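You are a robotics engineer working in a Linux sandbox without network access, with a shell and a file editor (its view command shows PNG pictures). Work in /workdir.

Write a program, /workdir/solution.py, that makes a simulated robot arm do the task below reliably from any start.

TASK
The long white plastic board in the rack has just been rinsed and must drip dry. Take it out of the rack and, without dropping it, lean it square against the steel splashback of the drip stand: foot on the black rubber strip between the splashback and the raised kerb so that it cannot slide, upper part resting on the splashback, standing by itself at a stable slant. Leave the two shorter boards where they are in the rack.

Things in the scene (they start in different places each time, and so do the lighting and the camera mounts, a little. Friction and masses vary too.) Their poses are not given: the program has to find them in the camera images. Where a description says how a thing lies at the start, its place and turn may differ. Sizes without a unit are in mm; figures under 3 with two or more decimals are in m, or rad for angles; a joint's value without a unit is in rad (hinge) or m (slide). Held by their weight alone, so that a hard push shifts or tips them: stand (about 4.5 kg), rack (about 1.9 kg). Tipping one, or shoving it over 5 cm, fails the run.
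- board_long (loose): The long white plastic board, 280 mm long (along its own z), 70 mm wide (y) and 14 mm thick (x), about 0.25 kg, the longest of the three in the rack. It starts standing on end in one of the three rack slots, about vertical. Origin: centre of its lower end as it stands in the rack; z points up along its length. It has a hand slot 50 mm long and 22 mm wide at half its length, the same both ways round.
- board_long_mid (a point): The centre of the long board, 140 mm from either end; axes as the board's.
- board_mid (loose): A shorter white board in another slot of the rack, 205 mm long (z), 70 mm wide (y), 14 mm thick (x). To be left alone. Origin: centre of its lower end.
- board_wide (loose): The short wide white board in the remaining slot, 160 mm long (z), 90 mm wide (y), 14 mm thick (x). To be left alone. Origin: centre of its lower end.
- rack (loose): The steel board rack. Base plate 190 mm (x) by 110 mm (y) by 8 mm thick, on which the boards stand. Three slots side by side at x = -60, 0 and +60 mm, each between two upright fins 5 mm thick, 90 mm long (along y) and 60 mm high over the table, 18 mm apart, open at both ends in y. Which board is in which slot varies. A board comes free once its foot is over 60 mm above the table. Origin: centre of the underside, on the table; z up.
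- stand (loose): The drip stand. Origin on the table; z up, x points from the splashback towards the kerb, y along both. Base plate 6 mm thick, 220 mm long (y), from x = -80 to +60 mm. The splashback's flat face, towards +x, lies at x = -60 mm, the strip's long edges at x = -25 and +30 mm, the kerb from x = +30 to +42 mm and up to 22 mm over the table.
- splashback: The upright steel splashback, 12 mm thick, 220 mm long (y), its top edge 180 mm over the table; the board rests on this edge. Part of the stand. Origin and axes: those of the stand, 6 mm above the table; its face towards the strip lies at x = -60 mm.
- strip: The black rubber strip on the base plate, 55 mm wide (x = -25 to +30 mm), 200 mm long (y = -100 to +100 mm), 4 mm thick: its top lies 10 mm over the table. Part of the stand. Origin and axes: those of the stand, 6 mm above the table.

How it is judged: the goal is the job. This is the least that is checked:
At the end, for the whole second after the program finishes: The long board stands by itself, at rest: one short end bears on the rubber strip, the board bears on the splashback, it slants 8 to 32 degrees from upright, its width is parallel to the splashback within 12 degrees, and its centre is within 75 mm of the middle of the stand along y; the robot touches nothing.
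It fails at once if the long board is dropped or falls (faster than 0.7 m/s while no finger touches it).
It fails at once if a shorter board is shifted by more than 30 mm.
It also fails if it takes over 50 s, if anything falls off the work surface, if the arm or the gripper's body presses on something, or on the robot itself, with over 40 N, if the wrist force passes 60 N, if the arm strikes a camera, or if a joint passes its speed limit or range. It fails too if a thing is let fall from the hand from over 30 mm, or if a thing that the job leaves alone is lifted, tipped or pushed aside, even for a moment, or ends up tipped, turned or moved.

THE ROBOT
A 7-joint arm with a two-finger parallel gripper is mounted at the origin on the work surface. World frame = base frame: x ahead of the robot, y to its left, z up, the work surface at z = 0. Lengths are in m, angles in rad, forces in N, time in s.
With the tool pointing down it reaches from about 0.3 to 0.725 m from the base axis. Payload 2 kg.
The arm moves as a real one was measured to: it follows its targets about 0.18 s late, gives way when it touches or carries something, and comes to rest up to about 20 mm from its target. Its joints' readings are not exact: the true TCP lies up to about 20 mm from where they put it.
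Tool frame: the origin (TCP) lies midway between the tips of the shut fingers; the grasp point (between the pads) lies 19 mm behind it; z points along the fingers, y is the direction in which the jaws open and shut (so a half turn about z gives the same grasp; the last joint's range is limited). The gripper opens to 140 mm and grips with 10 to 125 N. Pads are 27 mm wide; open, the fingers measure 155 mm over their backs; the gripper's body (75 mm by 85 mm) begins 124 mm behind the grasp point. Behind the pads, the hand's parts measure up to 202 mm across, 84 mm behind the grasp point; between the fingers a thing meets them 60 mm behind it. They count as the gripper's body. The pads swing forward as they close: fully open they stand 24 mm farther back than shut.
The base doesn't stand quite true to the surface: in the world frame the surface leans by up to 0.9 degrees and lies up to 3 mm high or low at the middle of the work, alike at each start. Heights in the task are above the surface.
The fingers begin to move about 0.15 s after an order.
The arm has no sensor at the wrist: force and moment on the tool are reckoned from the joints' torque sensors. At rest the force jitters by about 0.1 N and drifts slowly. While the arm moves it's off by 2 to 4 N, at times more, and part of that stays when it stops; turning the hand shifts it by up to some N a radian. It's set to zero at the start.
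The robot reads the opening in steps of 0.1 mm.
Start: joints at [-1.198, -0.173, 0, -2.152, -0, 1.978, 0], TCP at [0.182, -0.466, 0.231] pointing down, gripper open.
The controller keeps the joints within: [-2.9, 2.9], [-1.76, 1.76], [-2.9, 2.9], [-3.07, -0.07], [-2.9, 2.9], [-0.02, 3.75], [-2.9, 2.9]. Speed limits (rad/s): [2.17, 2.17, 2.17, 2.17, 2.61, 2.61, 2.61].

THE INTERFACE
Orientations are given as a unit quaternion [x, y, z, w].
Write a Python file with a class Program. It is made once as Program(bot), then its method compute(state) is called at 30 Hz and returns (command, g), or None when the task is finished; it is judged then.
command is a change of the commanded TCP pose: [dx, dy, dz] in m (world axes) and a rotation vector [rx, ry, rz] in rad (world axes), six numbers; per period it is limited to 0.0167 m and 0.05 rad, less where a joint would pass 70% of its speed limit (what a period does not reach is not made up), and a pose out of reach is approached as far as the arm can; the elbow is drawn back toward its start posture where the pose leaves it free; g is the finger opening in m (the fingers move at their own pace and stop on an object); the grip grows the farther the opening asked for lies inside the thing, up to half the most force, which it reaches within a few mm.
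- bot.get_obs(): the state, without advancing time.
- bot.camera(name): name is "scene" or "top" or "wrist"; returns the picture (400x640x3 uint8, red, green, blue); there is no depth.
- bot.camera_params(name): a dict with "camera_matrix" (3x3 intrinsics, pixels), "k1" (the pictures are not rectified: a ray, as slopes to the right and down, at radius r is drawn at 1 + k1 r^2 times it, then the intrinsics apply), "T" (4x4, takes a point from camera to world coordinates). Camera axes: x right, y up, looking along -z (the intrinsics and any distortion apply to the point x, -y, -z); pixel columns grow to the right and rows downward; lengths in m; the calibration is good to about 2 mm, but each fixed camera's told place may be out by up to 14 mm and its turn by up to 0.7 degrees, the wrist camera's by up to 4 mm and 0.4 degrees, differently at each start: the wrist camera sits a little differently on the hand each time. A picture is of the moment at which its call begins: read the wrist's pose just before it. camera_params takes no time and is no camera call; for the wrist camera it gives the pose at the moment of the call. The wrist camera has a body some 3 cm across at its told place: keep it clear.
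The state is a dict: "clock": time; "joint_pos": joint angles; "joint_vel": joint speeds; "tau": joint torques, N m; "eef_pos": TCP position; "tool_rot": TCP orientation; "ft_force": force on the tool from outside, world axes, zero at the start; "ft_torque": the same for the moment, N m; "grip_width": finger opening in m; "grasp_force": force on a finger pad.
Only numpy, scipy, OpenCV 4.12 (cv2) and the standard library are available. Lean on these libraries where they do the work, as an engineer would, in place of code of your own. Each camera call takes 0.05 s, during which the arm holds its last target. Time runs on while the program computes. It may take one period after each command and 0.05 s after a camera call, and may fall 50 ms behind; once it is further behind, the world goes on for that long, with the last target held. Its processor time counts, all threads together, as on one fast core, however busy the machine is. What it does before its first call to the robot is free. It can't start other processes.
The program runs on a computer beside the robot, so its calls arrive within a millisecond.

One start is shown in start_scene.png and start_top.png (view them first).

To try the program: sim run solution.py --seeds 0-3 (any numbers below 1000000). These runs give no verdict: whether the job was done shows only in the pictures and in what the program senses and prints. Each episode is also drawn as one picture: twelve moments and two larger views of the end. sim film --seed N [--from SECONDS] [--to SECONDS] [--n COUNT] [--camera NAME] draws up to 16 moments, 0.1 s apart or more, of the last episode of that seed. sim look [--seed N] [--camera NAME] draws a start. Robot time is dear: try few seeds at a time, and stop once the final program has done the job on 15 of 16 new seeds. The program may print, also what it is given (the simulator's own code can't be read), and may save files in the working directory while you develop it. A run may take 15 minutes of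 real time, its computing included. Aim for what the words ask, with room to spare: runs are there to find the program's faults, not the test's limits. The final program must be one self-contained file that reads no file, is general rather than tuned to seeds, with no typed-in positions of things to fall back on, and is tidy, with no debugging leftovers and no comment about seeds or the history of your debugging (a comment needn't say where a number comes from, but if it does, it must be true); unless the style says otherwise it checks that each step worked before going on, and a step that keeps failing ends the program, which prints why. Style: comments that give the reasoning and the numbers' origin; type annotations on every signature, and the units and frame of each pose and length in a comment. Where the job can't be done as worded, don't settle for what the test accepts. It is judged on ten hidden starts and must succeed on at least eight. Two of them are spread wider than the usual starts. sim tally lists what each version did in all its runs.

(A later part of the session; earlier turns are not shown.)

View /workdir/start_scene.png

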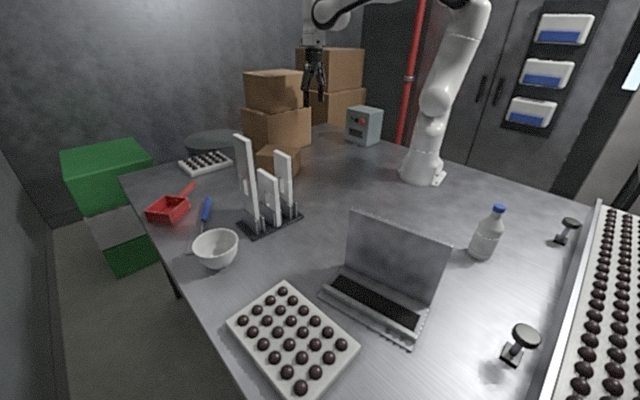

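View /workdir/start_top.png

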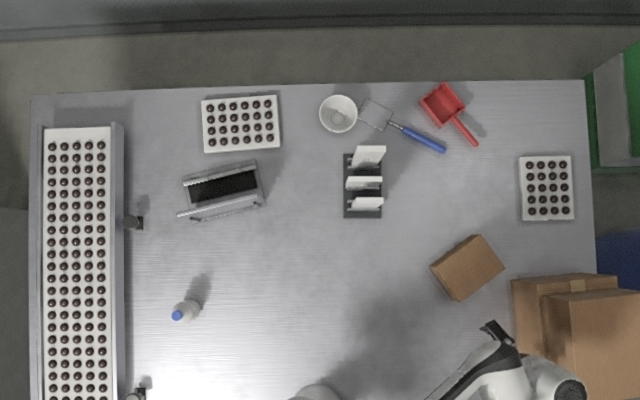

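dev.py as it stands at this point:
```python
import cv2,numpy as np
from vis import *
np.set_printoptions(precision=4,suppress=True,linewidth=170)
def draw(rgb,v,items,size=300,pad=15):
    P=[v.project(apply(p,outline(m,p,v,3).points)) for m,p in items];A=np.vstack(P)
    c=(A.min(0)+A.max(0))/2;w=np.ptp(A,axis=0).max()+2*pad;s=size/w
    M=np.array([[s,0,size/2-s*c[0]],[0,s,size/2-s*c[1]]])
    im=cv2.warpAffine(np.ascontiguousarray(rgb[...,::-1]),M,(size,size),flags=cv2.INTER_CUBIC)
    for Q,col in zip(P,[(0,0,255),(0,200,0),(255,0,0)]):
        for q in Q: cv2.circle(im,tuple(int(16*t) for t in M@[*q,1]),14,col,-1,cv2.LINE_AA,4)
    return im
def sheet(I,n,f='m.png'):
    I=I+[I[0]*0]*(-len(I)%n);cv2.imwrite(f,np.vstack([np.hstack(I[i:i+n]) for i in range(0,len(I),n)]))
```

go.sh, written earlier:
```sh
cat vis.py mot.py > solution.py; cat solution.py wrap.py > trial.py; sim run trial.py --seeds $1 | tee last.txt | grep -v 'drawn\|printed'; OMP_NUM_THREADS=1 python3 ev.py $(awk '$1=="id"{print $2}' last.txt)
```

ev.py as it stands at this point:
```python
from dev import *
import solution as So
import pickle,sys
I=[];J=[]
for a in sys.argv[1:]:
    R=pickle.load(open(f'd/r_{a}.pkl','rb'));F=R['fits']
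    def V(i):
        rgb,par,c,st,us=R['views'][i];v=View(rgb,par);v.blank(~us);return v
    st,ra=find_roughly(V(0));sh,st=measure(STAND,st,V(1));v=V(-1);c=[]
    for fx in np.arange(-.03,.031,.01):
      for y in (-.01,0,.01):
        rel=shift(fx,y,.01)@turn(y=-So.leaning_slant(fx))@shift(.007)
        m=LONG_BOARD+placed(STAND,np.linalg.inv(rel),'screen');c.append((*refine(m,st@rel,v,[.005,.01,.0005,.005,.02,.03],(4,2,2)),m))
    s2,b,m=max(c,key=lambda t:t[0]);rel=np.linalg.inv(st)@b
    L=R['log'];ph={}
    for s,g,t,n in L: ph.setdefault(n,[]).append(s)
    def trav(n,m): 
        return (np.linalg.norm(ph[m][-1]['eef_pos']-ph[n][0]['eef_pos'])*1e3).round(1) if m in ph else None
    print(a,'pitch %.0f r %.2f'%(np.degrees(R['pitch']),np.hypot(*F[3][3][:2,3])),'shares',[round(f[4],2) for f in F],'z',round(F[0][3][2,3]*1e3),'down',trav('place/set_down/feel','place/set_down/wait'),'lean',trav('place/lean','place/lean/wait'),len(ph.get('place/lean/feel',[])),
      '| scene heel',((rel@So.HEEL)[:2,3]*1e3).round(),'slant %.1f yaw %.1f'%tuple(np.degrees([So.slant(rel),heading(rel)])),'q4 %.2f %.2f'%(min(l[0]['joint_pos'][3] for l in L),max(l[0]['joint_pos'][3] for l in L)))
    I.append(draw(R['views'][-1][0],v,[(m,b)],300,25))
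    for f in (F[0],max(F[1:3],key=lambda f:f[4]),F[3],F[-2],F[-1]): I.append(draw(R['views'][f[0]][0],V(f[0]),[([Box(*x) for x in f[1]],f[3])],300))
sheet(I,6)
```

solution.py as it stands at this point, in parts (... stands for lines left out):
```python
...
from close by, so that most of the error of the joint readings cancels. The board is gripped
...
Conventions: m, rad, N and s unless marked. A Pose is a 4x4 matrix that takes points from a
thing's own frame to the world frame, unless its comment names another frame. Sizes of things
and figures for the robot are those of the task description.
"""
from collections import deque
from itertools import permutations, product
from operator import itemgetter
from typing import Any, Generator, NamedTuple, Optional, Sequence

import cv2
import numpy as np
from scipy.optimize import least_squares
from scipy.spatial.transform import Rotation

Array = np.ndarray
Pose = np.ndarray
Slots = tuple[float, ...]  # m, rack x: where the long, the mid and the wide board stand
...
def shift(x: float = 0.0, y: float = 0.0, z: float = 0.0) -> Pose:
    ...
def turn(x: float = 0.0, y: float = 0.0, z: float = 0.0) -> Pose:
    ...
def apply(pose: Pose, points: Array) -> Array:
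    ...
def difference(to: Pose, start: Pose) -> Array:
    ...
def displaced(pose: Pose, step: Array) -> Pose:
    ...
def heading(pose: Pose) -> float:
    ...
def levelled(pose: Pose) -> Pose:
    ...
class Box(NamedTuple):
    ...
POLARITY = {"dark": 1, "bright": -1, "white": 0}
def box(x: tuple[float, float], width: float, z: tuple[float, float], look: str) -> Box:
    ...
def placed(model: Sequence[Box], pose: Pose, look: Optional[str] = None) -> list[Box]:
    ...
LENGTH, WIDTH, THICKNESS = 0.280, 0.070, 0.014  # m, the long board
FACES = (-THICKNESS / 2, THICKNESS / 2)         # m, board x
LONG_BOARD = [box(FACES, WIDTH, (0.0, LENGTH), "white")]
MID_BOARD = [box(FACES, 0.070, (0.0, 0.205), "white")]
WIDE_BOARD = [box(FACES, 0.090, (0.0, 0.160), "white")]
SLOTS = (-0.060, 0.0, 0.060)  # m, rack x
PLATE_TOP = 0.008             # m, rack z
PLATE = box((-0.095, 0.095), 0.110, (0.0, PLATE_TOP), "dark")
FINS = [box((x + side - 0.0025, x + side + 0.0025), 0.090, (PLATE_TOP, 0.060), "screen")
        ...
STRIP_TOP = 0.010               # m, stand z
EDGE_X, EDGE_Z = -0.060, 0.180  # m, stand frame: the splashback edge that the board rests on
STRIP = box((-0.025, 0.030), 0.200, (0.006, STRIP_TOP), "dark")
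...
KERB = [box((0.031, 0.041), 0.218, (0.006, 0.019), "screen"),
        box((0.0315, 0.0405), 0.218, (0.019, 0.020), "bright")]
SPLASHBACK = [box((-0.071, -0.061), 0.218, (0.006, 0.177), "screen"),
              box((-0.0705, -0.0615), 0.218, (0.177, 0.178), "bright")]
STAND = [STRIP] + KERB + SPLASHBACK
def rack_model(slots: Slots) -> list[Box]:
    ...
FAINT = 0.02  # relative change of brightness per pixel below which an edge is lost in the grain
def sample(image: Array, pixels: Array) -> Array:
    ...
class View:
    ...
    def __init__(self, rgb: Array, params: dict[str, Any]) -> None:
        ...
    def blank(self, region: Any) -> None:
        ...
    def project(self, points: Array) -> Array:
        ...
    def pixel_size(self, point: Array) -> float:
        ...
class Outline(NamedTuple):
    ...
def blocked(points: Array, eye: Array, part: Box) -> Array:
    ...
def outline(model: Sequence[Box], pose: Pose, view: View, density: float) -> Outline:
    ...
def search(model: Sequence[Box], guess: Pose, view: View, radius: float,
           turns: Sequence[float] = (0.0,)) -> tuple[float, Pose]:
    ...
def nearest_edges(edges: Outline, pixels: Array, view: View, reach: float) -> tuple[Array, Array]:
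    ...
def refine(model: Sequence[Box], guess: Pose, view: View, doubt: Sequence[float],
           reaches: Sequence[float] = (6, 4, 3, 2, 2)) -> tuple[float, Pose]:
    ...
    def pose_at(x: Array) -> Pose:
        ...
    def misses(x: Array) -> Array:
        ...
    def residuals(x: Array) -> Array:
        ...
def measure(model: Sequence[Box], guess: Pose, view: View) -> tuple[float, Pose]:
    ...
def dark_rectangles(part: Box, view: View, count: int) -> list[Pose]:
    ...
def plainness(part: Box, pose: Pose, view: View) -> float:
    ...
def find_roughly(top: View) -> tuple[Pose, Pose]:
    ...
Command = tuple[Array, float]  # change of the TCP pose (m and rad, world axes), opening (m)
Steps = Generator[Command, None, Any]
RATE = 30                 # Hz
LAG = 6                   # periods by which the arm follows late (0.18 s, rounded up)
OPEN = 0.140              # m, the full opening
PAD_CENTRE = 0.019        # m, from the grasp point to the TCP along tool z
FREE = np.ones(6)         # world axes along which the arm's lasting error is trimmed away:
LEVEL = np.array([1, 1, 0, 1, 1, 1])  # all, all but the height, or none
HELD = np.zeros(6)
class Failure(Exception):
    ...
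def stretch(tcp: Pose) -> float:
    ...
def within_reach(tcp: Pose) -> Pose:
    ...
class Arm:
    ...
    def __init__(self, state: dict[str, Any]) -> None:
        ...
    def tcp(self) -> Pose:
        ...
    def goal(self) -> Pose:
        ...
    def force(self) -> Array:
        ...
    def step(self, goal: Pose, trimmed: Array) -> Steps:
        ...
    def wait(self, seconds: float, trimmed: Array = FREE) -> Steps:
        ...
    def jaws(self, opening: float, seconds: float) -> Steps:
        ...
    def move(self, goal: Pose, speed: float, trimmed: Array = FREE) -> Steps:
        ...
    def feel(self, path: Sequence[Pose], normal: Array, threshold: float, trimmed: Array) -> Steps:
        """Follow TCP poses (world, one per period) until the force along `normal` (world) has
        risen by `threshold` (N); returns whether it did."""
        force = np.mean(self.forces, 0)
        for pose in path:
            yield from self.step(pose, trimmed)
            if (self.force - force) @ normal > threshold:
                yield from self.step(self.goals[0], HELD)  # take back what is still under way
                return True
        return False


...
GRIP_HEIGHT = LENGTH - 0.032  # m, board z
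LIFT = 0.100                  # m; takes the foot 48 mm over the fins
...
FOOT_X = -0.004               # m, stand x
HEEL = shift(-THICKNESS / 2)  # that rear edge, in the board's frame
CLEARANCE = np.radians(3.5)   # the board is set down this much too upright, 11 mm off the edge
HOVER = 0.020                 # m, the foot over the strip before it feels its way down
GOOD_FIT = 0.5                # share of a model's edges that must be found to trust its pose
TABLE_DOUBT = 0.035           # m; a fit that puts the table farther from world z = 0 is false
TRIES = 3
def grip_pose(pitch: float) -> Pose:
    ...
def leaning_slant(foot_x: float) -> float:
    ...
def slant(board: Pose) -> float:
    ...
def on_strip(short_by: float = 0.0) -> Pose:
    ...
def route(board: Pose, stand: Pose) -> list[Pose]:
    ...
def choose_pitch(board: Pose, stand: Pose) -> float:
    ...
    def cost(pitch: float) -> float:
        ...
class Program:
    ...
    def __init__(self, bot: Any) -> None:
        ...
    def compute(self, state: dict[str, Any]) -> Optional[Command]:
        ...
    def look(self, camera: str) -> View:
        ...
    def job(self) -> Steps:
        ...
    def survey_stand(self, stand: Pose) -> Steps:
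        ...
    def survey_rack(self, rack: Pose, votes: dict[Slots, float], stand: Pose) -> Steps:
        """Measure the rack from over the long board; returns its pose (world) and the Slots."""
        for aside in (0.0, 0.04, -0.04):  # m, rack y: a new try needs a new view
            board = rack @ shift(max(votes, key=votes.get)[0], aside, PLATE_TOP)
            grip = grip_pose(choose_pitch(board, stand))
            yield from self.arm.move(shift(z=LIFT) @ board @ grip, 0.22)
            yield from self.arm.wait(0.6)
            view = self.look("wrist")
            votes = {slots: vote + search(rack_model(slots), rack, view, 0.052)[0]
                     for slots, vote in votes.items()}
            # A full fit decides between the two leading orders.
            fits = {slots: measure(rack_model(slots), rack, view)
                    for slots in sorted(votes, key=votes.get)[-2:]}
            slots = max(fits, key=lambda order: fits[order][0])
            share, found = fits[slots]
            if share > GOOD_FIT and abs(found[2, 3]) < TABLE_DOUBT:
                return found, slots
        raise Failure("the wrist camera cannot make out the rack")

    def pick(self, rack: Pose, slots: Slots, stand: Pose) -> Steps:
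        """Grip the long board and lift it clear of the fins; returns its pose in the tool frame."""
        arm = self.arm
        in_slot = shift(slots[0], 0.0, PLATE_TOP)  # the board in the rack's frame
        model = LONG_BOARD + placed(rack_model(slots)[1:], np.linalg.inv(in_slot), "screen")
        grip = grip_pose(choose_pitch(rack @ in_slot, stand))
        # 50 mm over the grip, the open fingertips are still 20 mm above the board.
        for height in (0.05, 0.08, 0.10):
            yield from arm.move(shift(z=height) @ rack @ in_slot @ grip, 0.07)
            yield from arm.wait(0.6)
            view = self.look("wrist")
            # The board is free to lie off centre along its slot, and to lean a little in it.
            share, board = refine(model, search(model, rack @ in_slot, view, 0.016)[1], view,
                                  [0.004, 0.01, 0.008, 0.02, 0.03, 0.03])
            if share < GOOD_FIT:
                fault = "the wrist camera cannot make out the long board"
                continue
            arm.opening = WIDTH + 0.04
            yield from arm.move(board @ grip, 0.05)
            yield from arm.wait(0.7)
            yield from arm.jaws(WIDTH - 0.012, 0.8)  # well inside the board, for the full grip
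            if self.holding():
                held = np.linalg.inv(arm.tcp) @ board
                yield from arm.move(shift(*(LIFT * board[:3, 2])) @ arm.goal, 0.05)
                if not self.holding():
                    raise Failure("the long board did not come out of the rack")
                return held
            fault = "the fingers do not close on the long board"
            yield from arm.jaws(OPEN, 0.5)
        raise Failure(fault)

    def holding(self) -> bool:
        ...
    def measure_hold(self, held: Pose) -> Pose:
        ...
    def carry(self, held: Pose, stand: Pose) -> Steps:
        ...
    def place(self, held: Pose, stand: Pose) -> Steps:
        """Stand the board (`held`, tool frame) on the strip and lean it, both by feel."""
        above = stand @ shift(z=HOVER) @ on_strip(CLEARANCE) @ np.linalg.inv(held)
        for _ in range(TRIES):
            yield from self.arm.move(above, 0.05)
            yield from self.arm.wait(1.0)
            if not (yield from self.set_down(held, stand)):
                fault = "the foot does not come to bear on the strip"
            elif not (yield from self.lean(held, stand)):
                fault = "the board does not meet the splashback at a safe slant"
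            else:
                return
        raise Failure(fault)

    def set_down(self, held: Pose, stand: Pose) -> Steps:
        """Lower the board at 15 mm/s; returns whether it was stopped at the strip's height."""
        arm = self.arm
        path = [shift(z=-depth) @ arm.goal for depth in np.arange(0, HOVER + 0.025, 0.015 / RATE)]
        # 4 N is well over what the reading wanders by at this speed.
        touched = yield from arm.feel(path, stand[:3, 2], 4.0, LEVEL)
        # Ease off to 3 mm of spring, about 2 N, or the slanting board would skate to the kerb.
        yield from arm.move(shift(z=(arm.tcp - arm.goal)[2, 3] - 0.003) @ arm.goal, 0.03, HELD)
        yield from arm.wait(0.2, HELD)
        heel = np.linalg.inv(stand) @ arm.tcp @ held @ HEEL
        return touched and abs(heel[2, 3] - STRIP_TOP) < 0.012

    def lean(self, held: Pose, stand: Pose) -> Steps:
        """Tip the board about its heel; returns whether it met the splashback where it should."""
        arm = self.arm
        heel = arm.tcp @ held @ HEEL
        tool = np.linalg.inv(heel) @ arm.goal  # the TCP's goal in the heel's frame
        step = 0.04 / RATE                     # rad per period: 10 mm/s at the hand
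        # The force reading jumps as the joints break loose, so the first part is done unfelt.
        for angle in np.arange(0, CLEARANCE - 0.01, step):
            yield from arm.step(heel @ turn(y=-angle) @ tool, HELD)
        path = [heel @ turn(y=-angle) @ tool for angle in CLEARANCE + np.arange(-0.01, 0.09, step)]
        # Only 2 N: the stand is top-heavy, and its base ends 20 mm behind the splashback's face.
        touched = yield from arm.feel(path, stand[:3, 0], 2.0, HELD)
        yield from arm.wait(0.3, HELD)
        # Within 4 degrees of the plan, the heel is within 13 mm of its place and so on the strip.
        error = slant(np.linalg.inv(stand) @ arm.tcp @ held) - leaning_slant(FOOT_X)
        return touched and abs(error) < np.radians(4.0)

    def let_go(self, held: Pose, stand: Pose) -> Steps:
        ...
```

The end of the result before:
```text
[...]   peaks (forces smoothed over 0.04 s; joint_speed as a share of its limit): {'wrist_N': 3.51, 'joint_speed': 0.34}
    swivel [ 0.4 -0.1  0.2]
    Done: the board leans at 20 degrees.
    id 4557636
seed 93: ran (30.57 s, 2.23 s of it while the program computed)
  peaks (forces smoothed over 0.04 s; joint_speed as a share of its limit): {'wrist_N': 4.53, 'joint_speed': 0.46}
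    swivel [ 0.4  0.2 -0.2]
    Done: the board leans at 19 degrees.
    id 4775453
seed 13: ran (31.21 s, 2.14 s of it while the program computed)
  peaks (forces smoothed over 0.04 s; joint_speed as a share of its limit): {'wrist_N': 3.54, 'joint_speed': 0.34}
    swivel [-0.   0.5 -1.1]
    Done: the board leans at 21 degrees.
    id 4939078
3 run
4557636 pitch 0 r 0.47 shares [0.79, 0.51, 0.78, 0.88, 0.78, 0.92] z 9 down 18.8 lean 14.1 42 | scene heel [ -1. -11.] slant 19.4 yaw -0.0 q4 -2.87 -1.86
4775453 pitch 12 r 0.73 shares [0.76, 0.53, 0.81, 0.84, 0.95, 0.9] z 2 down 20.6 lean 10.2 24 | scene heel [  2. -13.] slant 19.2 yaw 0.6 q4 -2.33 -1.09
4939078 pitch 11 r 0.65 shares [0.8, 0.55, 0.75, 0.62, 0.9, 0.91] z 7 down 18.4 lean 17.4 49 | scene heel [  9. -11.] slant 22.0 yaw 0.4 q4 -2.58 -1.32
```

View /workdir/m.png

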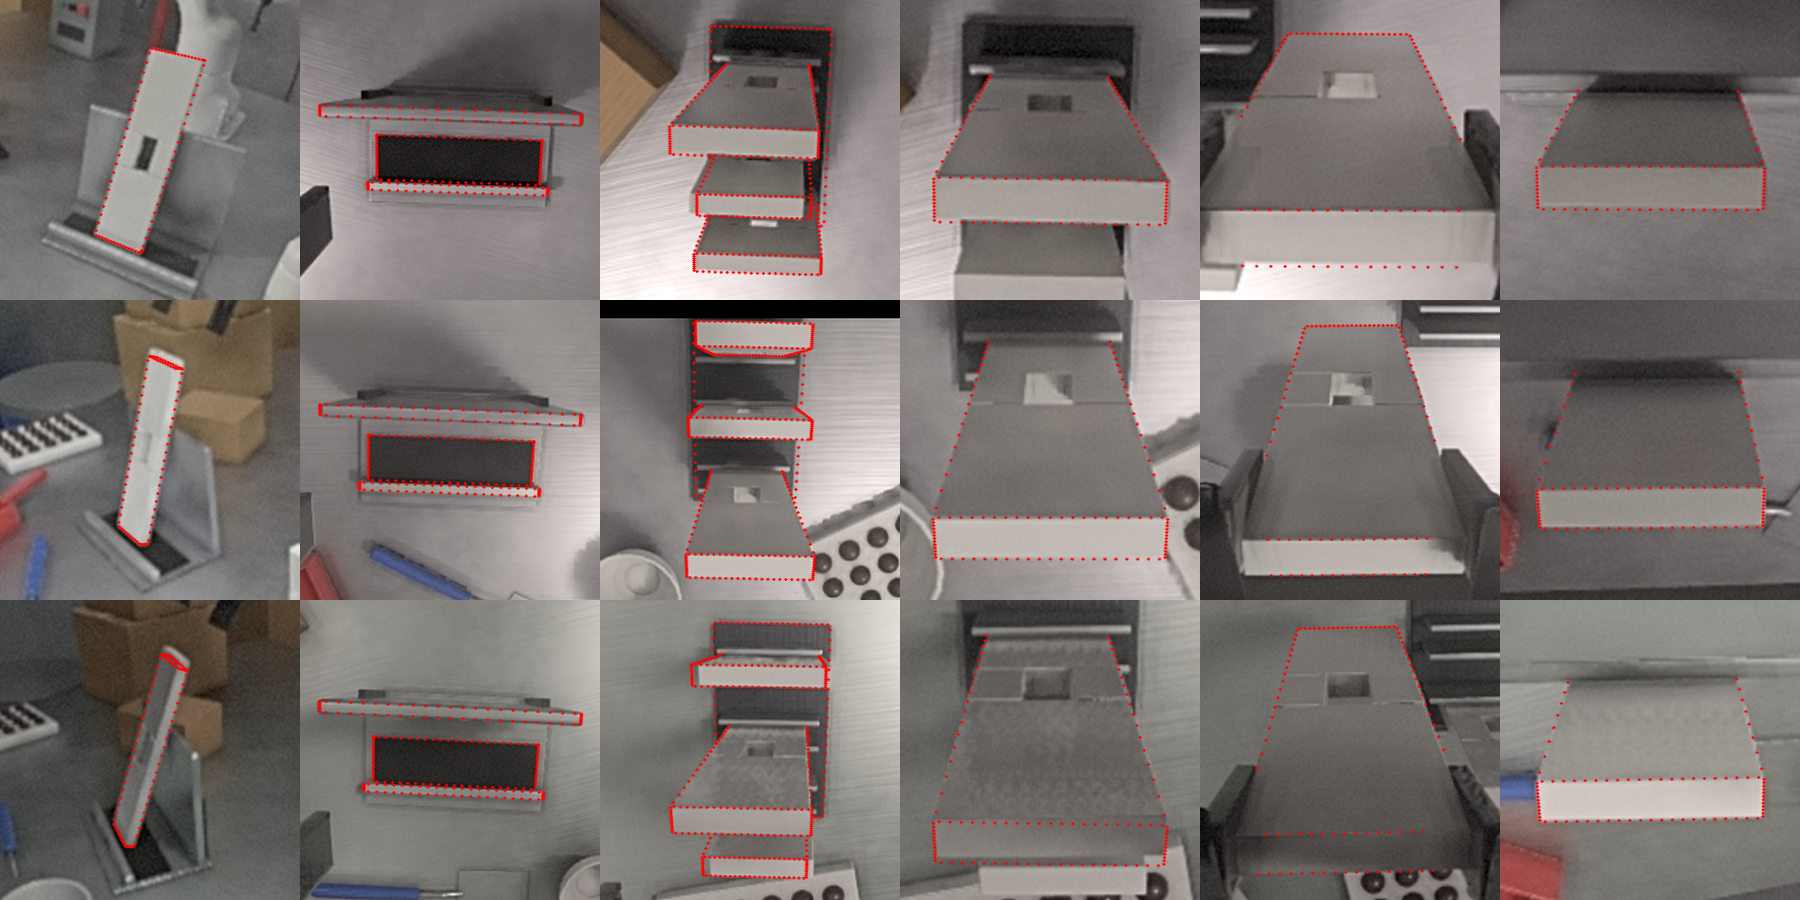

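```bash
cd /workdir; cat > t7.py <<'E'
from dev import *
import solution as So, pickle,sys
for a in sys.argv[1:]:
    R=pickle.load(open(f'd/r_{a}.pkl','rb'));F=R['fits'];L=R['log'];print(a)
    def T(s): return shift(*s['eef_pos'])@turn(*Rotation.from_quat(s['tool_rot']).as_rotvec())
    f=F[-2];H=np.linalg.inv(T(R['views'][f[0]][3]))@f[3]@shift(z=-So.GRIP_HEIGHT);S=F[0][3]
    for k,(s,g,t,n) in enumerate(L):
        if ('lean' in n and k%5==0) or (n!=L[k-1][3] and ('set_down' in n or 'let_go/j' in n)):
            r=np.linalg.inv(S)@T(s)@H;print('  ',n[-12:],((r@So.HEEL)[:3,3]*1e3).round(1),round(np.degrees(So.slant(r)),1),(s['ft_force']@S[:3,:3]).round(1),(s['ft_torque']@S[:3,1]).round(2))
E
python3 t7.py 4939078 4557636 4775453
```

```text
4939078
   et_down/feel [-5.8  0.6 30. ] 14.8 [ 2.4 -0.  -1.7] 1.13
   et_down/move [-3.2  0.3 11.7] 14.9 [0.1 0.9 3.5] 1.62
   et_down/wait [-3.   0.3 11.8] 14.9 [-0.   0.9  3. ] 1.71
   place/lean [-3.   0.2 11.8] 14.9 [0.1 0.9 2.8] 1.73
   place/lean [-3.   0.2 11.9] 14.9 [0.2 0.9 2.6] 1.73
   place/lean [-2.9  0.2 11.9] 14.9 [-0.2  0.8  2.8] 1.76
   place/lean [-1.6  0.4 11.9] 15.2 [0.9 0.3 0.2] 1.29
   place/lean [-0.3  0.5 11.9] 15.6 [-1.5 -0.   1.5] 1.66
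   place/lean [-0.2  0.6 12. ] 15.9 [-1.8  0.1  0.9] 1.57
   place/lean [-0.2  0.8 12. ] 16.3 [-1.4 -0.6  1.5] 1.62
   place/lean [-0.3  0.9 12. ] 16.7 [-1.1 -0.2  1.3] 1.58
   ce/lean/feel [-0.3  1.1 12.1] 17.1 [-1.6 -0.2  0.5] 1.51
   ce/lean/feel [-0.3  1.2 12.1] 17.5 [-1.9 -0.1 -0.1] 1.45
   ce/lean/feel [-0.3  1.4 12.2] 17.8 [-1.7 -0.1  0.3] 1.51
   ce/lean/feel [ 0.8  1.7 11.9] 18.3 [-1.  -0.7  2.4] 1.32
   ce/lean/feel [ 1.1  1.7 12.1] 18.7 [-0.3 -0.2  1.3] 1.48
   ce/lean/feel [ 1.2  1.9 12.2] 19.1 [-0.2  0.1  2.2] 1.59
   ce/lean/feel [ 1.2  2.  12.2] 19.5 [-0.3  0.   2.6] 1.64
   ce/lean/feel [ 1.9  2.4 12. ] 19.9 [-0.3  0.6  2.6] 1.37
   ce/lean/feel [ 3.6  2.4 12.1] 20.4 [-0.6  0.8  2.1] 1.43
   ce/lean/feel [ 4.9  2.7 12.1] 20.9 [1.3 1.3 0.1] 1.16
   ce/lean/wait [ 6.2  3.2 12.1] 21.3 [1.1 1.1 0.2] 0.95
   ce/lean/wait [ 6.3  3.2 12.1] 21.4 [1.9 1.2 0.2] 0.91
   let_go/jaws [ 6.3  3.2 12.1] 21.4 [1.8 1.2 0.2] 0.9
   go/jaws/wait [ 6.3  3.2 12.1] 21.4 [0.9 1.5 0.7] 1.16
   let_go/jaws [ 6.3  3.4 12.1] 21.4 [0.8 1.8 1.1] 1.22
   go/jaws/wait [ 6.3  3.4 12.1] 21.4 [0.6 1.8 1.2] 1.25
4557636
   et_down/feel [-4.5 -0.7 30.7] 14.9 [ 0.   1.6 -3.5] 0.92
   et_down/move [-4.2 -0.2 12.9] 14.7 [-1.6  2.5  1.2] 0.39
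   et_down/wait [-4.6 -0.2 11.6] 14.7 [-1.5  1.9  0.7] 0.42
   place/lean [-4.5 -0.2 11.7] 14.7 [-1.4  1.8  0.6] 0.46
   place/lean [-4.5 -0.2 11.8] 14.7 [-1.5  1.9  0.7] 0.44
   place/lean [-4.  -0.1 11.7] 14.8 [-1.3  1.9  0.8] 0.46
   place/lean [-3.5  0.  10.2] 14.9 [-1.   1.4  0.3] 0.54
   place/lean [-2.9  0.1  9.6] 15.0 [-1.1  1.   0.6] 0.53
   place/lean [-2.9  0.2  9.5] 15.4 [-0.6  0.7  0.7] 0.66
   place/lean [-2.9  0.3  9.6] 15.7 [-0.5  0.5 -0. ] 0.72
   place/lean [-2.9  0.4  9.6] 16.1 [-1.5  0.3 -0.2] 0.61
   ce/lean/feel [-2.9  0.6  9.7] 16.5 [-1.9  0.1  0.2] 0.54
   ce/lean/feel [-2.9  0.7  9.7] 16.9 [-2.3  0.1  0.6] 0.47
   ce/lean/feel [-2.9  0.8  9.7] 17.3 [-1.7  0.5  0.6] 0.59
   ce/lean/feel [-2.9  0.9  9.8] 17.6 [-1.2  1.2 -0.1] 0.72
   ce/lean/feel [-2.3  0.6 10. ] 18.1 [-0.4  1.5 -0. ] 0.54
   ce/lean/feel [-0.8 -0.4 10.3] 18.6 [-0.2  1.3 -0.8] 0.41
   ce/lean/feel [ 0.6 -0.5 11. ] 19.1 [-0.1  0.9 -1.2] 0.24
   ce/lean/feel [ 2.  -0.6 11.7] 19.6 [ 0.4  0.1 -1.3] 0.16
   ce/lean/feel [ 3.3 -0.7 12.6] 20.1 [ 0.7  0.7 -1.2] 0.04
   ce/lean/wait [ 4.4 -0.8 13.7] 20.6 [ 0.5  0.2 -2. ] 0.12
   let_go/jaws [ 4.5 -0.8 14. ] 20.6 [ 0.1  0.4 -2.1] 0.2
   go/jaws/wait [ 5.  -1.2 14.7] 20.7 [-2.   0.6 -0.6] 0.53
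   let_go/jaws [ 5.9 -1.2 16.1] 20.9 [-2.   0.5 -1. ] 0.53
   go/jaws/wait [ 6.  -1.2 16.1] 20.9 [-2.   0.5 -0.9] 0.54
4775453
   et_down/feel [-3.2 -0.2 29.3] 14.7 [ 2.5 -1.4 -1.4] 0.97
   et_down/move [-3.3  0.5  8.9] 15.0 [-1.9 -0.9  3.7] 1.56
   et_down/wait [-3.2  0.5  9. ] 15.0 [-1.6 -1.2  2.8] 1.7
   place/lean [-3.1  0.5  9. ] 15.0 [ 0.5 -1.6 -0.6] 1.27
   place/lean [-3.2  0.4  9. ] 15.0 [ 0.4 -1.5 -0.6] 1.27
   place/lean [-2.8  0.1  9.1] 15.0 [ 1.  -1.  -0.8] 1.28
   place/lean [-1.4 -1.   8.9] 15.4 [-0.3  0.2  2. ] 1.4
   place/lean [ 0.3 -1.6  8.9] 15.7 [ 1.6 -0.2 -1.3] 1.09
   place/lean [ 1.8 -1.9  8.9] 16.1 [ 1.9  0.4 -1.6] 1.08
   place/lean [ 2.3 -2.   8.9] 16.5 [ 0.6 -0.2 -0.4] 1.21
   place/lean [ 2.3 -1.9  8.9] 16.9 [ 0.9  0.5 -0.3] 1.18
   ce/lean/feel [ 2.4 -1.8  8.9] 17.3 [0.1 0.1 0.1] 1.37
   ce/lean/feel [ 2.5 -1.7  8.9] 17.7 [ 0.  -0.6  1.3] 1.45
   ce/lean/feel [ 2.5 -1.7  9. ] 18.1 [0.4 0.3 1.8] 1.45
   ce/lean/feel [ 3.  -1.6  9. ] 18.5 [0.7 0.1 0.7] 1.35
   ce/lean/feel [ 3.5 -1.7  8.9] 18.9 [ 3.3 -0.3 -1.1] 0.7
   ce/lean/wait [ 4.3 -2.   8.9] 19.2 [ 2.7 -0.8 -0.3] 0.77
   let_go/jaws [ 4.3 -2.   8.9] 19.2 [ 2.7 -1.2 -0.3] 0.79
   go/jaws/wait [ 5.3 -2.8 10.4] 19.3 [ 1.5 -0.5  1. ] 0.89
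   let_go/jaws [ 6.1 -3.1 12.2] 19.4 [ 1.4 -0.2  0.7] 0.89
   go/jaws/wait [ 6.1 -3.1 12.2] 19.4 [ 1.4 -0.   0.8] 0.9
```

```bash
cd /workdir; python3 - <<'E'
def rep(s,a,b):
    assert a in s,a
    return s.replace(a,b)
def between(s,a,b,t): return s[:s.index(a)]+t+s[s.index(b):]
s=open('vis.py').read()
s=rep(s,"import Any, ","import Any, Callable, ")
open('vis.py','w').write(s)
s=open('mot.py').read()
s=between(s,'    def feel(','                yield from self.step(self.goals[0], HELD)  # take','''    def feel(self, path: Sequence[Pose], touching: Callable[[Array], bool], trimmed: Array) -> Steps:
        """Follow TCP poses (world, one per period) until `touching`, given the change of force
        since the start (N, world axes), says so; returns whether it did."""
        force = np.mean(self.forces, 0)
        for pose in path:
            yield from self.step(pose, trimmed)
            if touching(self.force - force):
''')
s=rep(s,"arm.feel(path, stand[:3, 2], 4.0, LEVEL)","arm.feel(path, lambda force: force[2] > 4.0, LEVEL)")
s=between(s,"        # Only 2 N:","        # Within 4 degrees",'''
        def touching(force: Array) -> bool:
            # Only 2 N, as the stand is top-heavy. Even less can lever the board over the
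            # splashback's edge, which shows as the heel leaving the strip.
            rise = (arm.tcp @ held @ HEEL - heel)[2, 3]  # m, world z
            return force @ stand[:3, 0] > 2.0 or rise > 0.0008

        touched = yield from arm.feel(path, touching, HELD)
        # Take 2 mm of spring out of the arm, so that it does not creep on as the jaws open.
        yield from arm.move(shift(*(0.002 * stand[:3, 0])) @ arm.goal, 0.03, HELD)
''')
s=rep(s,'''        # Within 4 degrees of the plan, the heel is within 13 mm of its place and so on the strip.
        error = slant(np.linalg.inv(stand) @ arm.tcp @ held) - leaning_slant(FOOT_X)
        return touched and abs(error) < np.radians(4.0)
''','''        # The slant at contact tells where the heel is (m, stand x): it must be well on the strip.
        reached = slant(np.linalg.inv(stand) @ arm.tcp @ held)
        return touched and leaning_slant(-0.018) < reached < leaning_slant(0.015)
''')
s=rep(s,'''            # A full fit decides between the two leading orders.
''','''            # The two leading orders get a full fit, which has its say too.
''')
s=rep(s,"key=lambda order: fits[order][0])","key=lambda order: votes[order] * fits[order][0])")
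s=rep(s,'''above the board.
        for height in (0.05, 0.08, 0.10):''','''above the board. The hand's
        # own shadow can spoil that view, so a middling fit is tried again from higher up.
        for height, needed in ((0.05, 0.75), (0.08, 0.65), (0.10, GOOD_FIT)):''')
s=rep(s,'''            share, board = refine(model, search(model, rack @ in_slot, view, 0.016)[1], view,
                                  [0.004, 0.01, 0.008, 0.02, 0.03, 0.03])
            if share < GOOD_FIT:''','''            starts = rack @ in_slot, search(model, rack @ in_slot, view, 0.016)[1]
            share, board = max((refine(model, start, view, [0.004, 0.01, 0.008, 0.02, 0.03, 0.03])
                                for start in starts), key=itemgetter(0))
            if share < needed:''')
s=rep(s,"TRIES = 3\n","")
s=rep(s,"        for _ in range(TRIES):","        for _ in range(3):  # as many tries as the time allows")
open('mot.py','w').write(s)
s=open('ev.py').read()
s=rep(s,"F[3],F[-2]","max(F[-4:-2],key=lambda f:f[4]),F[-2]")
s=rep(s,"    I.append(draw(R['views'][-1]","""    def T(s): return shift(*s['eef_pos'])@turn(*Rotation.from_quat(s['tool_rot']).as_rotvec())
    H=np.linalg.inv(T(R['views'][F[-2][0]][3]))@F[-2][3]@shift(z=-So.GRIP_HEIGHT)@So.HEEL
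    print('    heel x,z at touch/feel/release',[((np.linalg.inv(F[0][3])@T(ph[n][0])@H)[[0,2],3]*1e3).round(1) for n in ('place/lean','place/lean/feel','let_go/jaws')])
    I.append(draw(R['views'][-1]""").replace("place/lean/wait","place/lean/move")
open('ev.py','w').write(s)
E
bash go.sh 28,82; cat solution.py | sed -n '/- the arm/,$p'; awk 'length>105' solution.py
```

```text
seed 28: ran (30.67 s, 2.11 s of it while the program computed)
  peaks (forces smoothed over 0.04 s; joint_speed as a share of its limit): {'wrist_N': 3.51, 'joint_speed': 0.34}
    swivel [ 0.4 -0.1  0.2]
    Done: the board leans at 20 degrees.
    id 4557636
seed 82: ran (31.69 s, 2.16 s of it while the program computed)
  peaks (forces smoothed over 0.04 s; joint_speed as a share of its limit): {'wrist_N': 5.77, 'joint_speed': 0.42}
    swivel [0.8 0.  0.1]
    Done: the board leans at 21 degrees.
    id 4821962
2 run
4557636 pitch 0 r 0.47 shares [0.79, 0.51, 0.78, 0.88, 0.88, 0.78, 0.93] z 9 down 19.3 lean 13.7 40 | scene heel [ -1. -11.] slant 19.4 yaw -0.0 q4 -2.87 -1.86
    heel x,z at touch/feel/release [array([-4.6, 11.2]), array([-2.8,  9.6]), array([ 4.2, 13.2])]
4821962 pitch 11 r 0.66 shares [0.75, 0.48, 0.88, 0.88, 0.88, 0.96, 0.9] z 4 down 18.3 lean 15.3 52 | scene heel [  7. -16.] slant 22.4 yaw -0.1 q4 -2.33 -1.08
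    heel x,z at touch/feel/release [array([-4.3, 12.3]), array([ 2.8, 12.2]), array([ 7.6, 12.3])]
# ---------------------------------------------------------------- the arm

Command = tuple[Array, float]  # change of the TCP pose (m and rad, world axes), opening (m)
Steps = Generator[Command, None, Any]

RATE = 30                 # Hz
LAG = 6                   # periods by which the arm follows late (0.18 s, rounded up)
OPEN = 0.140              # m, the full opening
PAD_CENTRE = 0.019        # m, from the grasp point to the TCP along tool z
FREE = np.ones(6)         # world axes along which the arm's lasting error is trimmed away:
LEVEL = np.array([1, 1, 0, 1, 1, 1])  # all, all but the height, or none
HELD = np.zeros(6)


class Failure(Exception):
    """A step did not work, and the job cannot go on."""


def stretch(tcp: Pose) -> float:
    """Rough distance (m) from shoulder to wrist centre for a TCP pose in the world.

    The lengths are a Franka arm's, which this arm's joint and TCP readings match: shoulder
    0.333 m up, wrist centre 0.351 m behind the TCP and 0.088 m off the tool's axis.
    """
    axis = tcp[:3, 2]
    arm = tcp[:3, 3] - 0.351 * axis - [0.0, 0.0, 0.333]
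    across = arm - (arm @ axis) * axis
    return float(np.linalg.norm(arm - 0.088 * across / np.linalg.norm(across)))


def within_reach(tcp: Pose) -> Pose:
    """The TCP pose (world), drawn towards the base as far as needed to keep the elbow bent."""
    while stretch(tcp) > 0.68:  # m; the elbow is straight at 0.72
        tcp = shift(*(-0.005 * tcp[:2, 3])) @ tcp
    return tcp


class Arm:
    """Smooth TCP moves, with a slow integrator against the arm's sag and joint friction."""

    def __init__(self, state: dict[str, Any]) -> None:
        self.state = state
        self.opening = OPEN                            # m, as ordered
        self.sent = self.tcp                           # the controller's target, world frame
        self.goals = deque([self.tcp] * LAG, LAG)      # wanted TCP poses, the newest last
        self.trim = np.zeros(6)                        # m and rad, world axes
        self.forces = deque([np.zeros(3)], 9)          # N, world axes, over the last 0.3 s

    @property
    def tcp(self) -> Pose:
        """The TCP in the world, as the joints read."""
        return shift(*self.state["eef_pos"]) @ turn(*Rotation.from_quat(self.state["tool_rot"]).as_rotvec())

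    @property
    def goal(self) -> Pose:
        """The TCP pose (world) last asked for."""
        return self.goals[-1]

    @property
    def force(self) -> Array:
        """Force on the tool (N, world axes), averaged over 0.1 s."""
        return np.mean(list(self.forces)[-3:], 0)

    def step(self, goal: Pose, trimmed: Array) -> Steps:
        """Head for the TCP pose `goal` (world) for one period."""
        error = difference(self.goals[0], self.tcp)
        # Along the way of travel the error is mostly lag, which is not to be trimmed.
        travel = (goal - self.goals[0])[:3, 3]
        error[:3] -= travel * (travel @ error[:3]) / (travel @ travel + 1e-6)
        # A gain of 2 per second is well damped at this lag; the limits cover the stated sag.
        limit = np.repeat([0.025, 0.06], 3)
        self.trim = np.clip(self.trim + 2.0 / RATE * trimmed * error, -limit, limit)
        self.goals.append(goal)
        change = difference(displaced(goal, self.trim), self.sent)
        self.sent = displaced(self.sent, change)
        yield change, self.opening
        self.forces.append(np.array(self.state["ft_force"]))

    def wait(self, seconds: float, trimmed: Array = FREE) -> Steps:
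        """Stay at the present goal."""
        for _ in range(round(seconds * RATE)):
            yield from self.step(self.goal, trimmed)

    def jaws(self, opening: float, seconds: float) -> Steps:
        """Change the opening (m) evenly, then give the fingers time to follow."""
        for width in np.linspace(self.opening, opening, round(seconds * RATE)):
            self.opening = float(width)
            yield from self.step(self.goal, HELD)
        yield from self.wait(0.3, HELD)

    def move(self, goal: Pose, speed: float, trimmed: Array = FREE) -> Steps:
        """Go straight to a TCP pose (world) at a mean speed (m/s), easing in and out."""
        start, force = self.goal, self.force
        change = difference(goal, start)
        seconds = max(np.linalg.norm(change[:3]) / speed, np.linalg.norm(change[3:]) / 0.6, 0.4)
        for phase in np.linspace(0, np.pi, int(seconds * RATE) + 1)[1:]:
            yield from self.step(displaced(start, change * (1 - np.cos(phase)) / 2), trimmed)
            if np.linalg.norm(self.force - force) > 18.0:  # N; far over the reading's own error
                yield from self.step(self.goals[0], HELD)
                raise Failure("the hand met something on its way")

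    def feel(self, path: Sequence[Pose], touching: Callable[[Array], bool], trimmed: Array) -> Steps:
        """Follow TCP poses (world, one per period) until `touching`, given the change of force
        since the start (N, world axes), says so; returns whether it did."""
        force = np.mean(self.forces, 0)
        for pose in path:
            yield from self.step(pose, trimmed)
            if touching(self.force - force):
                yield from self.step(self.goals[0], HELD)  # take back what is still under way
                return True
        return False


# ---------------------------------------------------------------- the job

# The grasp point lies 32 mm under the board's top: the whole pad is on the board, the top
# is 28 mm short of the hand, and the fingertips stay 24 mm over the next longest board.
GRIP_HEIGHT = LENGTH - 0.032  # m, board z
LIFT = 0.100                  # m; takes the foot 48 mm over the fins
# The foot's rear edge may lie from -25 to +17 mm before the foot leaves the strip or meets
# the kerb. The middle of that gives 18 degrees, near the middle of the allowed slant too.
FOOT_X = -0.004               # m, stand x
HEEL = shift(-THICKNESS / 2)  # that rear edge, in the board's frame
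CLEARANCE = np.radians(3.5)   # the board is set down this much too upright, 11 mm off the edge
HOVER = 0.020                 # m, the foot over the strip before it feels its way down
GOOD_FIT = 0.5                # share of a model's edges that must be found to trust its pose
TABLE_DOUBT = 0.035           # m; a fit that puts the table farther from world z = 0 is false


def grip_pose(pitch: float) -> Pose:
    """The TCP in the board's frame: jaws across the width, fingers `pitch` (rad) outwards."""
    return shift(z=GRIP_HEIGHT) @ turn(y=-pitch) @ turn(x=np.pi) @ shift(z=PAD_CENTRE)


def leaning_slant(foot_x: float) -> float:
    """Slant (rad) of a board on the splashback whose heel is at foot_x (m, stand frame)."""
    return float(np.arctan2(foot_x - EDGE_X, EDGE_Z - STRIP_TOP))


def slant(board: Pose) -> float:
    """How far (rad) a board, given in the stand's frame, leans towards the splashback."""
    return float(np.arctan2(-board[0, 2], board[2, 2]))


def on_strip(short_by: float = 0.0) -> Pose:
    """The board in the stand's frame with its heel in place, `short_by` (rad) from leaning."""
    return shift(FOOT_X, 0.0, STRIP_TOP) @ turn(y=short_by - leaning_slant(FOOT_X)) @ np.linalg.inv(HEEL)


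def route(board: Pose, stand: Pose) -> list[Pose]:
    """The board's poses (world) on its way from just over its slot to over the strip.

    Lifting it over the other boards would be out of reach at the far slot. So it leaves the
    rack along its slot, and enters the stand from the side, in front of the splashback.
    """
    side = np.sign(stand[1, 3] - board[1, 3])
    # 110 mm along the slot puts its trailing edge 30 mm past the wide board; 180 mm from the
    # stand's middle, its leading edge is 35 mm short of the stand. From there on it keeps
    # about 40 mm from the splashback and more from the kerb.
    return [board @ shift(y=side * 0.11),
            stand @ shift(0.015, -side * 0.18, LIFT) @ on_strip(CLEARANCE),
            stand @ shift(0.015, 0.0, 0.07) @ on_strip(CLEARANCE)]


def choose_pitch(board: Pose, stand: Pose) -> float:
    """The grip's pitch (rad) that neither stretches nor folds the arm too far on the way,
    given the poses (world) of the board in its slot and of the stand."""
    lifted = shift(z=LIFT) @ board
    way = [lifted, *route(lifted, stand), stand @ on_strip()]

    def cost(pitch: float) -> float:
        # The elbow is straight at 0.72 m and at its stop at 0.20 m; keep well inside both.
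        # Other things being equal, 0.2 rad gives the wrist camera a good view of the board.
        grip = grip_pose(pitch)
        stretches = [stretch(pose @ grip) for pose in way]
        return max(max(stretches) - 0.66, 0.28 - min(stretches), 0.0) + 0.01 * abs(pitch - 0.2)

    return float(min(np.radians(np.arange(-4, 31)), key=cost))


class Program:
    """The job, written as a generator that yields one command per period."""

    def __init__(self, bot: Any) -> None:
        cv2.setNumThreads(1)
        self.bot = bot
        self.arm = Arm(bot.get_obs())
        self.steps = self.job()

    def compute(self, state: dict[str, Any]) -> Optional[Command]:
        self.arm.state = state
        try:
            return next(self.steps, None)
        except Failure as failure:
            print(f"Stopped: {failure}.")
            return None

    def look(self, camera: str) -> View:
        """A picture; in the wrist camera's, the fingers and the hand are blanked out."""
        self.arm.state = self.bot.get_obs()
        params = self.bot.camera_params(camera)
        view = View(self.bot.camera(camera), params)
        if camera == "wrist":
            # Tool frame (m): the pads' corners nearest the camera, and the rim of the hand.
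            gap = self.arm.state["grip_width"] / 2 - 0.003
            marks = np.array([[-0.018, gap, -0.01], [-0.018, -gap, -0.01], [-0.018, 0.0, -0.14]])
            (left, tips), (right, _), (_, palm) = view.project(apply(self.arm.tcp, marks)).astype(int)
            for region in (np.s_[tips:, :left], np.s_[tips:, right:], np.s_[palm:]):
                view.blank(region)
        return view

    def job(self) -> Steps:
        """The whole task, step by step."""
        top, scene = self.look("top"), self.look("scene")
        stand, rack = find_roughly(top)
        # Each camera votes on which board is in which slot; the side view shows their heights.
        votes = {slots: search(rack_model(slots), rack, top, 0.008)[0]
                 + search(rack_model(slots), rack, scene, 0.048)[0] for slots in permutations(SLOTS)}
        stand = yield from self.survey_stand(stand)
        # Rack and stand share the table, whose height by the joint readings is now known.
        rack, slots = yield from self.survey_rack(shift(z=stand[2, 3]) @ rack, votes, stand)
        held = yield from self.pick(rack, slots, stand)
        held = yield from self.carry(held, stand)
        yield from self.place(held, stand)
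        yield from self.let_go(held, stand)

    def survey_stand(self, stand: Pose) -> Steps:
        """Measure the stand's pose (world) with the wrist camera, given a rough one."""
        start = self.arm.tcp
        height = PLATE_TOP + LENGTH + 0.05  # m, world z; the TCP passes over the long board
        yield from self.arm.move(shift(z=height + 0.02 - start[2, 3]) @ start, 0.2)
        # From these places (m, stand x) the camera sees the whole strip over the splashback.
        for x in (-0.03, 0.0, -0.05):
            yield from self.arm.move(within_reach(stand @ shift(x, 0.0, height) @ turn(x=np.pi)), 0.25)
            yield from self.arm.wait(0.6)
            share, found = measure(STAND, stand, self.look("wrist"))
            if share > GOOD_FIT and abs(found[2, 3]) < TABLE_DOUBT:
                return found
        raise Failure("the wrist camera cannot make out the stand")

    def survey_rack(self, rack: Pose, votes: dict[Slots, float], stand: Pose) -> Steps:
        """Measure the rack from over the long board; returns its pose (world) and the Slots."""
        for aside in (0.0, 0.04, -0.04):  # m, rack y: a new try needs a new view
            board = rack @ shift(max(votes, key=votes.get)[0], aside, PLATE_TOP)
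            grip = grip_pose(choose_pitch(board, stand))
            yield from self.arm.move(shift(z=LIFT) @ board @ grip, 0.22)
            yield from self.arm.wait(0.6)
            view = self.look("wrist")
            votes = {slots: vote + search(rack_model(slots), rack, view, 0.052)[0]
                     for slots, vote in votes.items()}
            # The two leading orders get a full fit, which has its say too.
            fits = {slots: measure(rack_model(slots), rack, view)
                    for slots in sorted(votes, key=votes.get)[-2:]}
            slots = max(fits, key=lambda order: votes[order] * fits[order][0])
            share, found = fits[slots]
            if share > GOOD_FIT and abs(found[2, 3]) < TABLE_DOUBT:
                return found, slots
        raise Failure("the wrist camera cannot make out the rack")

    def pick(self, rack: Pose, slots: Slots, stand: Pose) -> Steps:
        """Grip the long board and lift it clear of the fins; returns its pose in the tool frame."""
        arm = self.arm
        in_slot = shift(slots[0], 0.0, PLATE_TOP)  # the board in the rack's frame
        model = LONG_BOARD + placed(rack_model(slots)[1:], np.linalg.inv(in_slot), "screen")
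        grip = grip_pose(choose_pitch(rack @ in_slot, stand))
        # 50 mm over the grip, the open fingertips are still 20 mm above the board. The hand's
        # own shadow can spoil that view, so a middling fit is tried again from higher up.
        for height, needed in ((0.05, 0.75), (0.08, 0.65), (0.10, GOOD_FIT)):
            yield from arm.move(shift(z=height) @ rack @ in_slot @ grip, 0.07)
            yield from arm.wait(0.6)
            view = self.look("wrist")
            # The board is free to lie off centre along its slot, and to lean a little in it.
            starts = rack @ in_slot, search(model, rack @ in_slot, view, 0.016)[1]
            share, board = max((refine(model, start, view, [0.004, 0.01, 0.008, 0.02, 0.03, 0.03])
                                for start in starts), key=itemgetter(0))
            if share < needed:
                fault = "the wrist camera cannot make out the long board"
                continue
            arm.opening = WIDTH + 0.04
            yield from arm.move(board @ grip, 0.05)
            yield from arm.wait(0.7)
            yield from arm.jaws(WIDTH - 0.012, 0.8)  # well inside the board, for the full grip
            if self.holding():
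                held = np.linalg.inv(arm.tcp) @ board
                yield from arm.move(shift(*(LIFT * board[:3, 2])) @ arm.goal, 0.05)
                if not self.holding():
                    raise Failure("the long board did not come out of the rack")
                return held
            fault = "the fingers do not close on the long board"
            yield from arm.jaws(OPEN, 0.5)
        raise Failure(fault)

    def holding(self) -> bool:
        """Whether the pads press on something as wide as the board."""
        return abs(self.arm.state["grip_width"] - WIDTH) < 0.006 and self.arm.state["grasp_force"] > 10

    def measure_hold(self, held: Pose) -> Pose:
        """The board's pose in the tool frame, measured anew: the fins may have swivelled it."""
        view = self.look("wrist")
        pads, back = shift(z=GRIP_HEIGHT), shift(z=-GRIP_HEIGHT)  # it swivels about the pads
        share, found = max((refine(placed(LONG_BOARD, back), self.arm.tcp @ held @ pads @ turn(y=angle),
                                   view, [0.004, 0.006, 0.004, 0.03, 0.03, 0.03])
                            for angle in (0.0, -0.03, 0.03)), key=itemgetter(0))
        # Shade can make the board as grey as the table; then the measurement in the rack stands.
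        return np.linalg.inv(self.arm.tcp) @ found @ back if share > GOOD_FIT else held

    def carry(self, held: Pose, stand: Pose) -> Steps:
        """Bring the board (`held`, tool frame) over the strip; returns `held` measured anew."""
        arm = self.arm
        beside_rack, *onwards = route(arm.goal @ held, stand)
        yield from arm.move(beside_rack @ np.linalg.inv(held), 0.09)
        yield from arm.wait(0.3)
        held = self.measure_hold(held)
        for board in onwards:
            yield from arm.move(board @ np.linalg.inv(held), 0.11)
        if not self.holding():
            raise Failure("the board has slipped from the hand")
        return held

    def place(self, held: Pose, stand: Pose) -> Steps:
        """Stand the board (`held`, tool frame) on the strip and lean it, both by feel."""
        above = stand @ shift(z=HOVER) @ on_strip(CLEARANCE) @ np.linalg.inv(held)
        for _ in range(3):  # as many tries as the time allows
            yield from self.arm.move(above, 0.05)
            yield from self.arm.wait(1.0)
            if not (yield from self.set_down(held, stand)):
                fault = "the foot does not come to bear on the strip"
            elif not (yield from self.lean(held, stand)):
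                fault = "the board does not meet the splashback at a safe slant"
            else:
                return
        raise Failure(fault)

    def set_down(self, held: Pose, stand: Pose) -> Steps:
        """Lower the board at 15 mm/s; returns whether it was stopped at the strip's height."""
        arm = self.arm
        path = [shift(z=-depth) @ arm.goal for depth in np.arange(0, HOVER + 0.025, 0.015 / RATE)]
        # 4 N is well over what the reading wanders by at this speed.
        touched = yield from arm.feel(path, lambda force: force[2] > 4.0, LEVEL)
        # Ease off to 3 mm of spring, about 2 N, or the slanting board would skate to the kerb.
        yield from arm.move(shift(z=(arm.tcp - arm.goal)[2, 3] - 0.003) @ arm.goal, 0.03, HELD)
        yield from arm.wait(0.2, HELD)
        heel = np.linalg.inv(stand) @ arm.tcp @ held @ HEEL
        return touched and abs(heel[2, 3] - STRIP_TOP) < 0.012

    def lean(self, held: Pose, stand: Pose) -> Steps:
        """Tip the board about its heel; returns whether it met the splashback where it should."""
        arm = self.arm
        heel = arm.tcp @ held @ HEEL
        tool = np.linalg.inv(heel) @ arm.goal  # the TCP's goal in the heel's frame
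        step = 0.04 / RATE                     # rad per period: 10 mm/s at the hand
        # The force reading jumps as the joints break loose, so the first part is done unfelt.
        for angle in np.arange(0, CLEARANCE - 0.01, step):
            yield from arm.step(heel @ turn(y=-angle) @ tool, HELD)
        path = [heel @ turn(y=-angle) @ tool for angle in CLEARANCE + np.arange(-0.01, 0.09, step)]

        def touching(force: Array) -> bool:
            # Only 2 N, as the stand is top-heavy. Even less can lever the board over the
            # splashback's edge, which shows as the heel leaving the strip.
            rise = (arm.tcp @ held @ HEEL - heel)[2, 3]  # m, world z
            return force @ stand[:3, 0] > 2.0 or rise > 0.0008

        touched = yield from arm.feel(path, touching, HELD)
        # Take 2 mm of spring out of the arm, so that it does not creep on as the jaws open.
        yield from arm.move(shift(*(0.002 * stand[:3, 0])) @ arm.goal, 0.03, HELD)
        # The slant at contact tells where the heel is (m, stand x): it must be well on the strip.
        reached = slant(np.linalg.inv(stand) @ arm.tcp @ held)
        return touched and leaning_slant(-0.018) < reached < leaning_slant(0.015)

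    def let_go(self, held: Pose, stand: Pose) -> Steps:
        """Open gently, draw back along the board, and see that it has stayed where it was put."""
        arm = self.arm
        board = arm.tcp @ held
        yield from arm.jaws(WIDTH + 0.01, 0.7)
        yield from arm.jaws(OPEN, 0.2)
        yield from arm.move(shift(*(0.08 * board[:3, 2])) @ arm.goal, 0.07)
        yield from arm.wait(0.5)
        view = self.look("wrist")
        model = LONG_BOARD + placed(STAND, np.linalg.inv(board) @ stand, "screen")
        share, found = refine(model, search(model, board, view, 0.016)[1], view,
                              [0.004, 0.004, 0.004, 0.02, 0.03, 0.03])
        if share < GOOD_FIT:
            raise Failure("the board is not seen where it was left")
        print(f"Done: the board leans at {np.degrees(slant(np.linalg.inv(stand) @ found)):.0f} degrees.")
        return shift(*self.state["eef_pos"]) @ turn(*Rotation.from_quat(self.state["tool_rot"]).as_rotvec())
```

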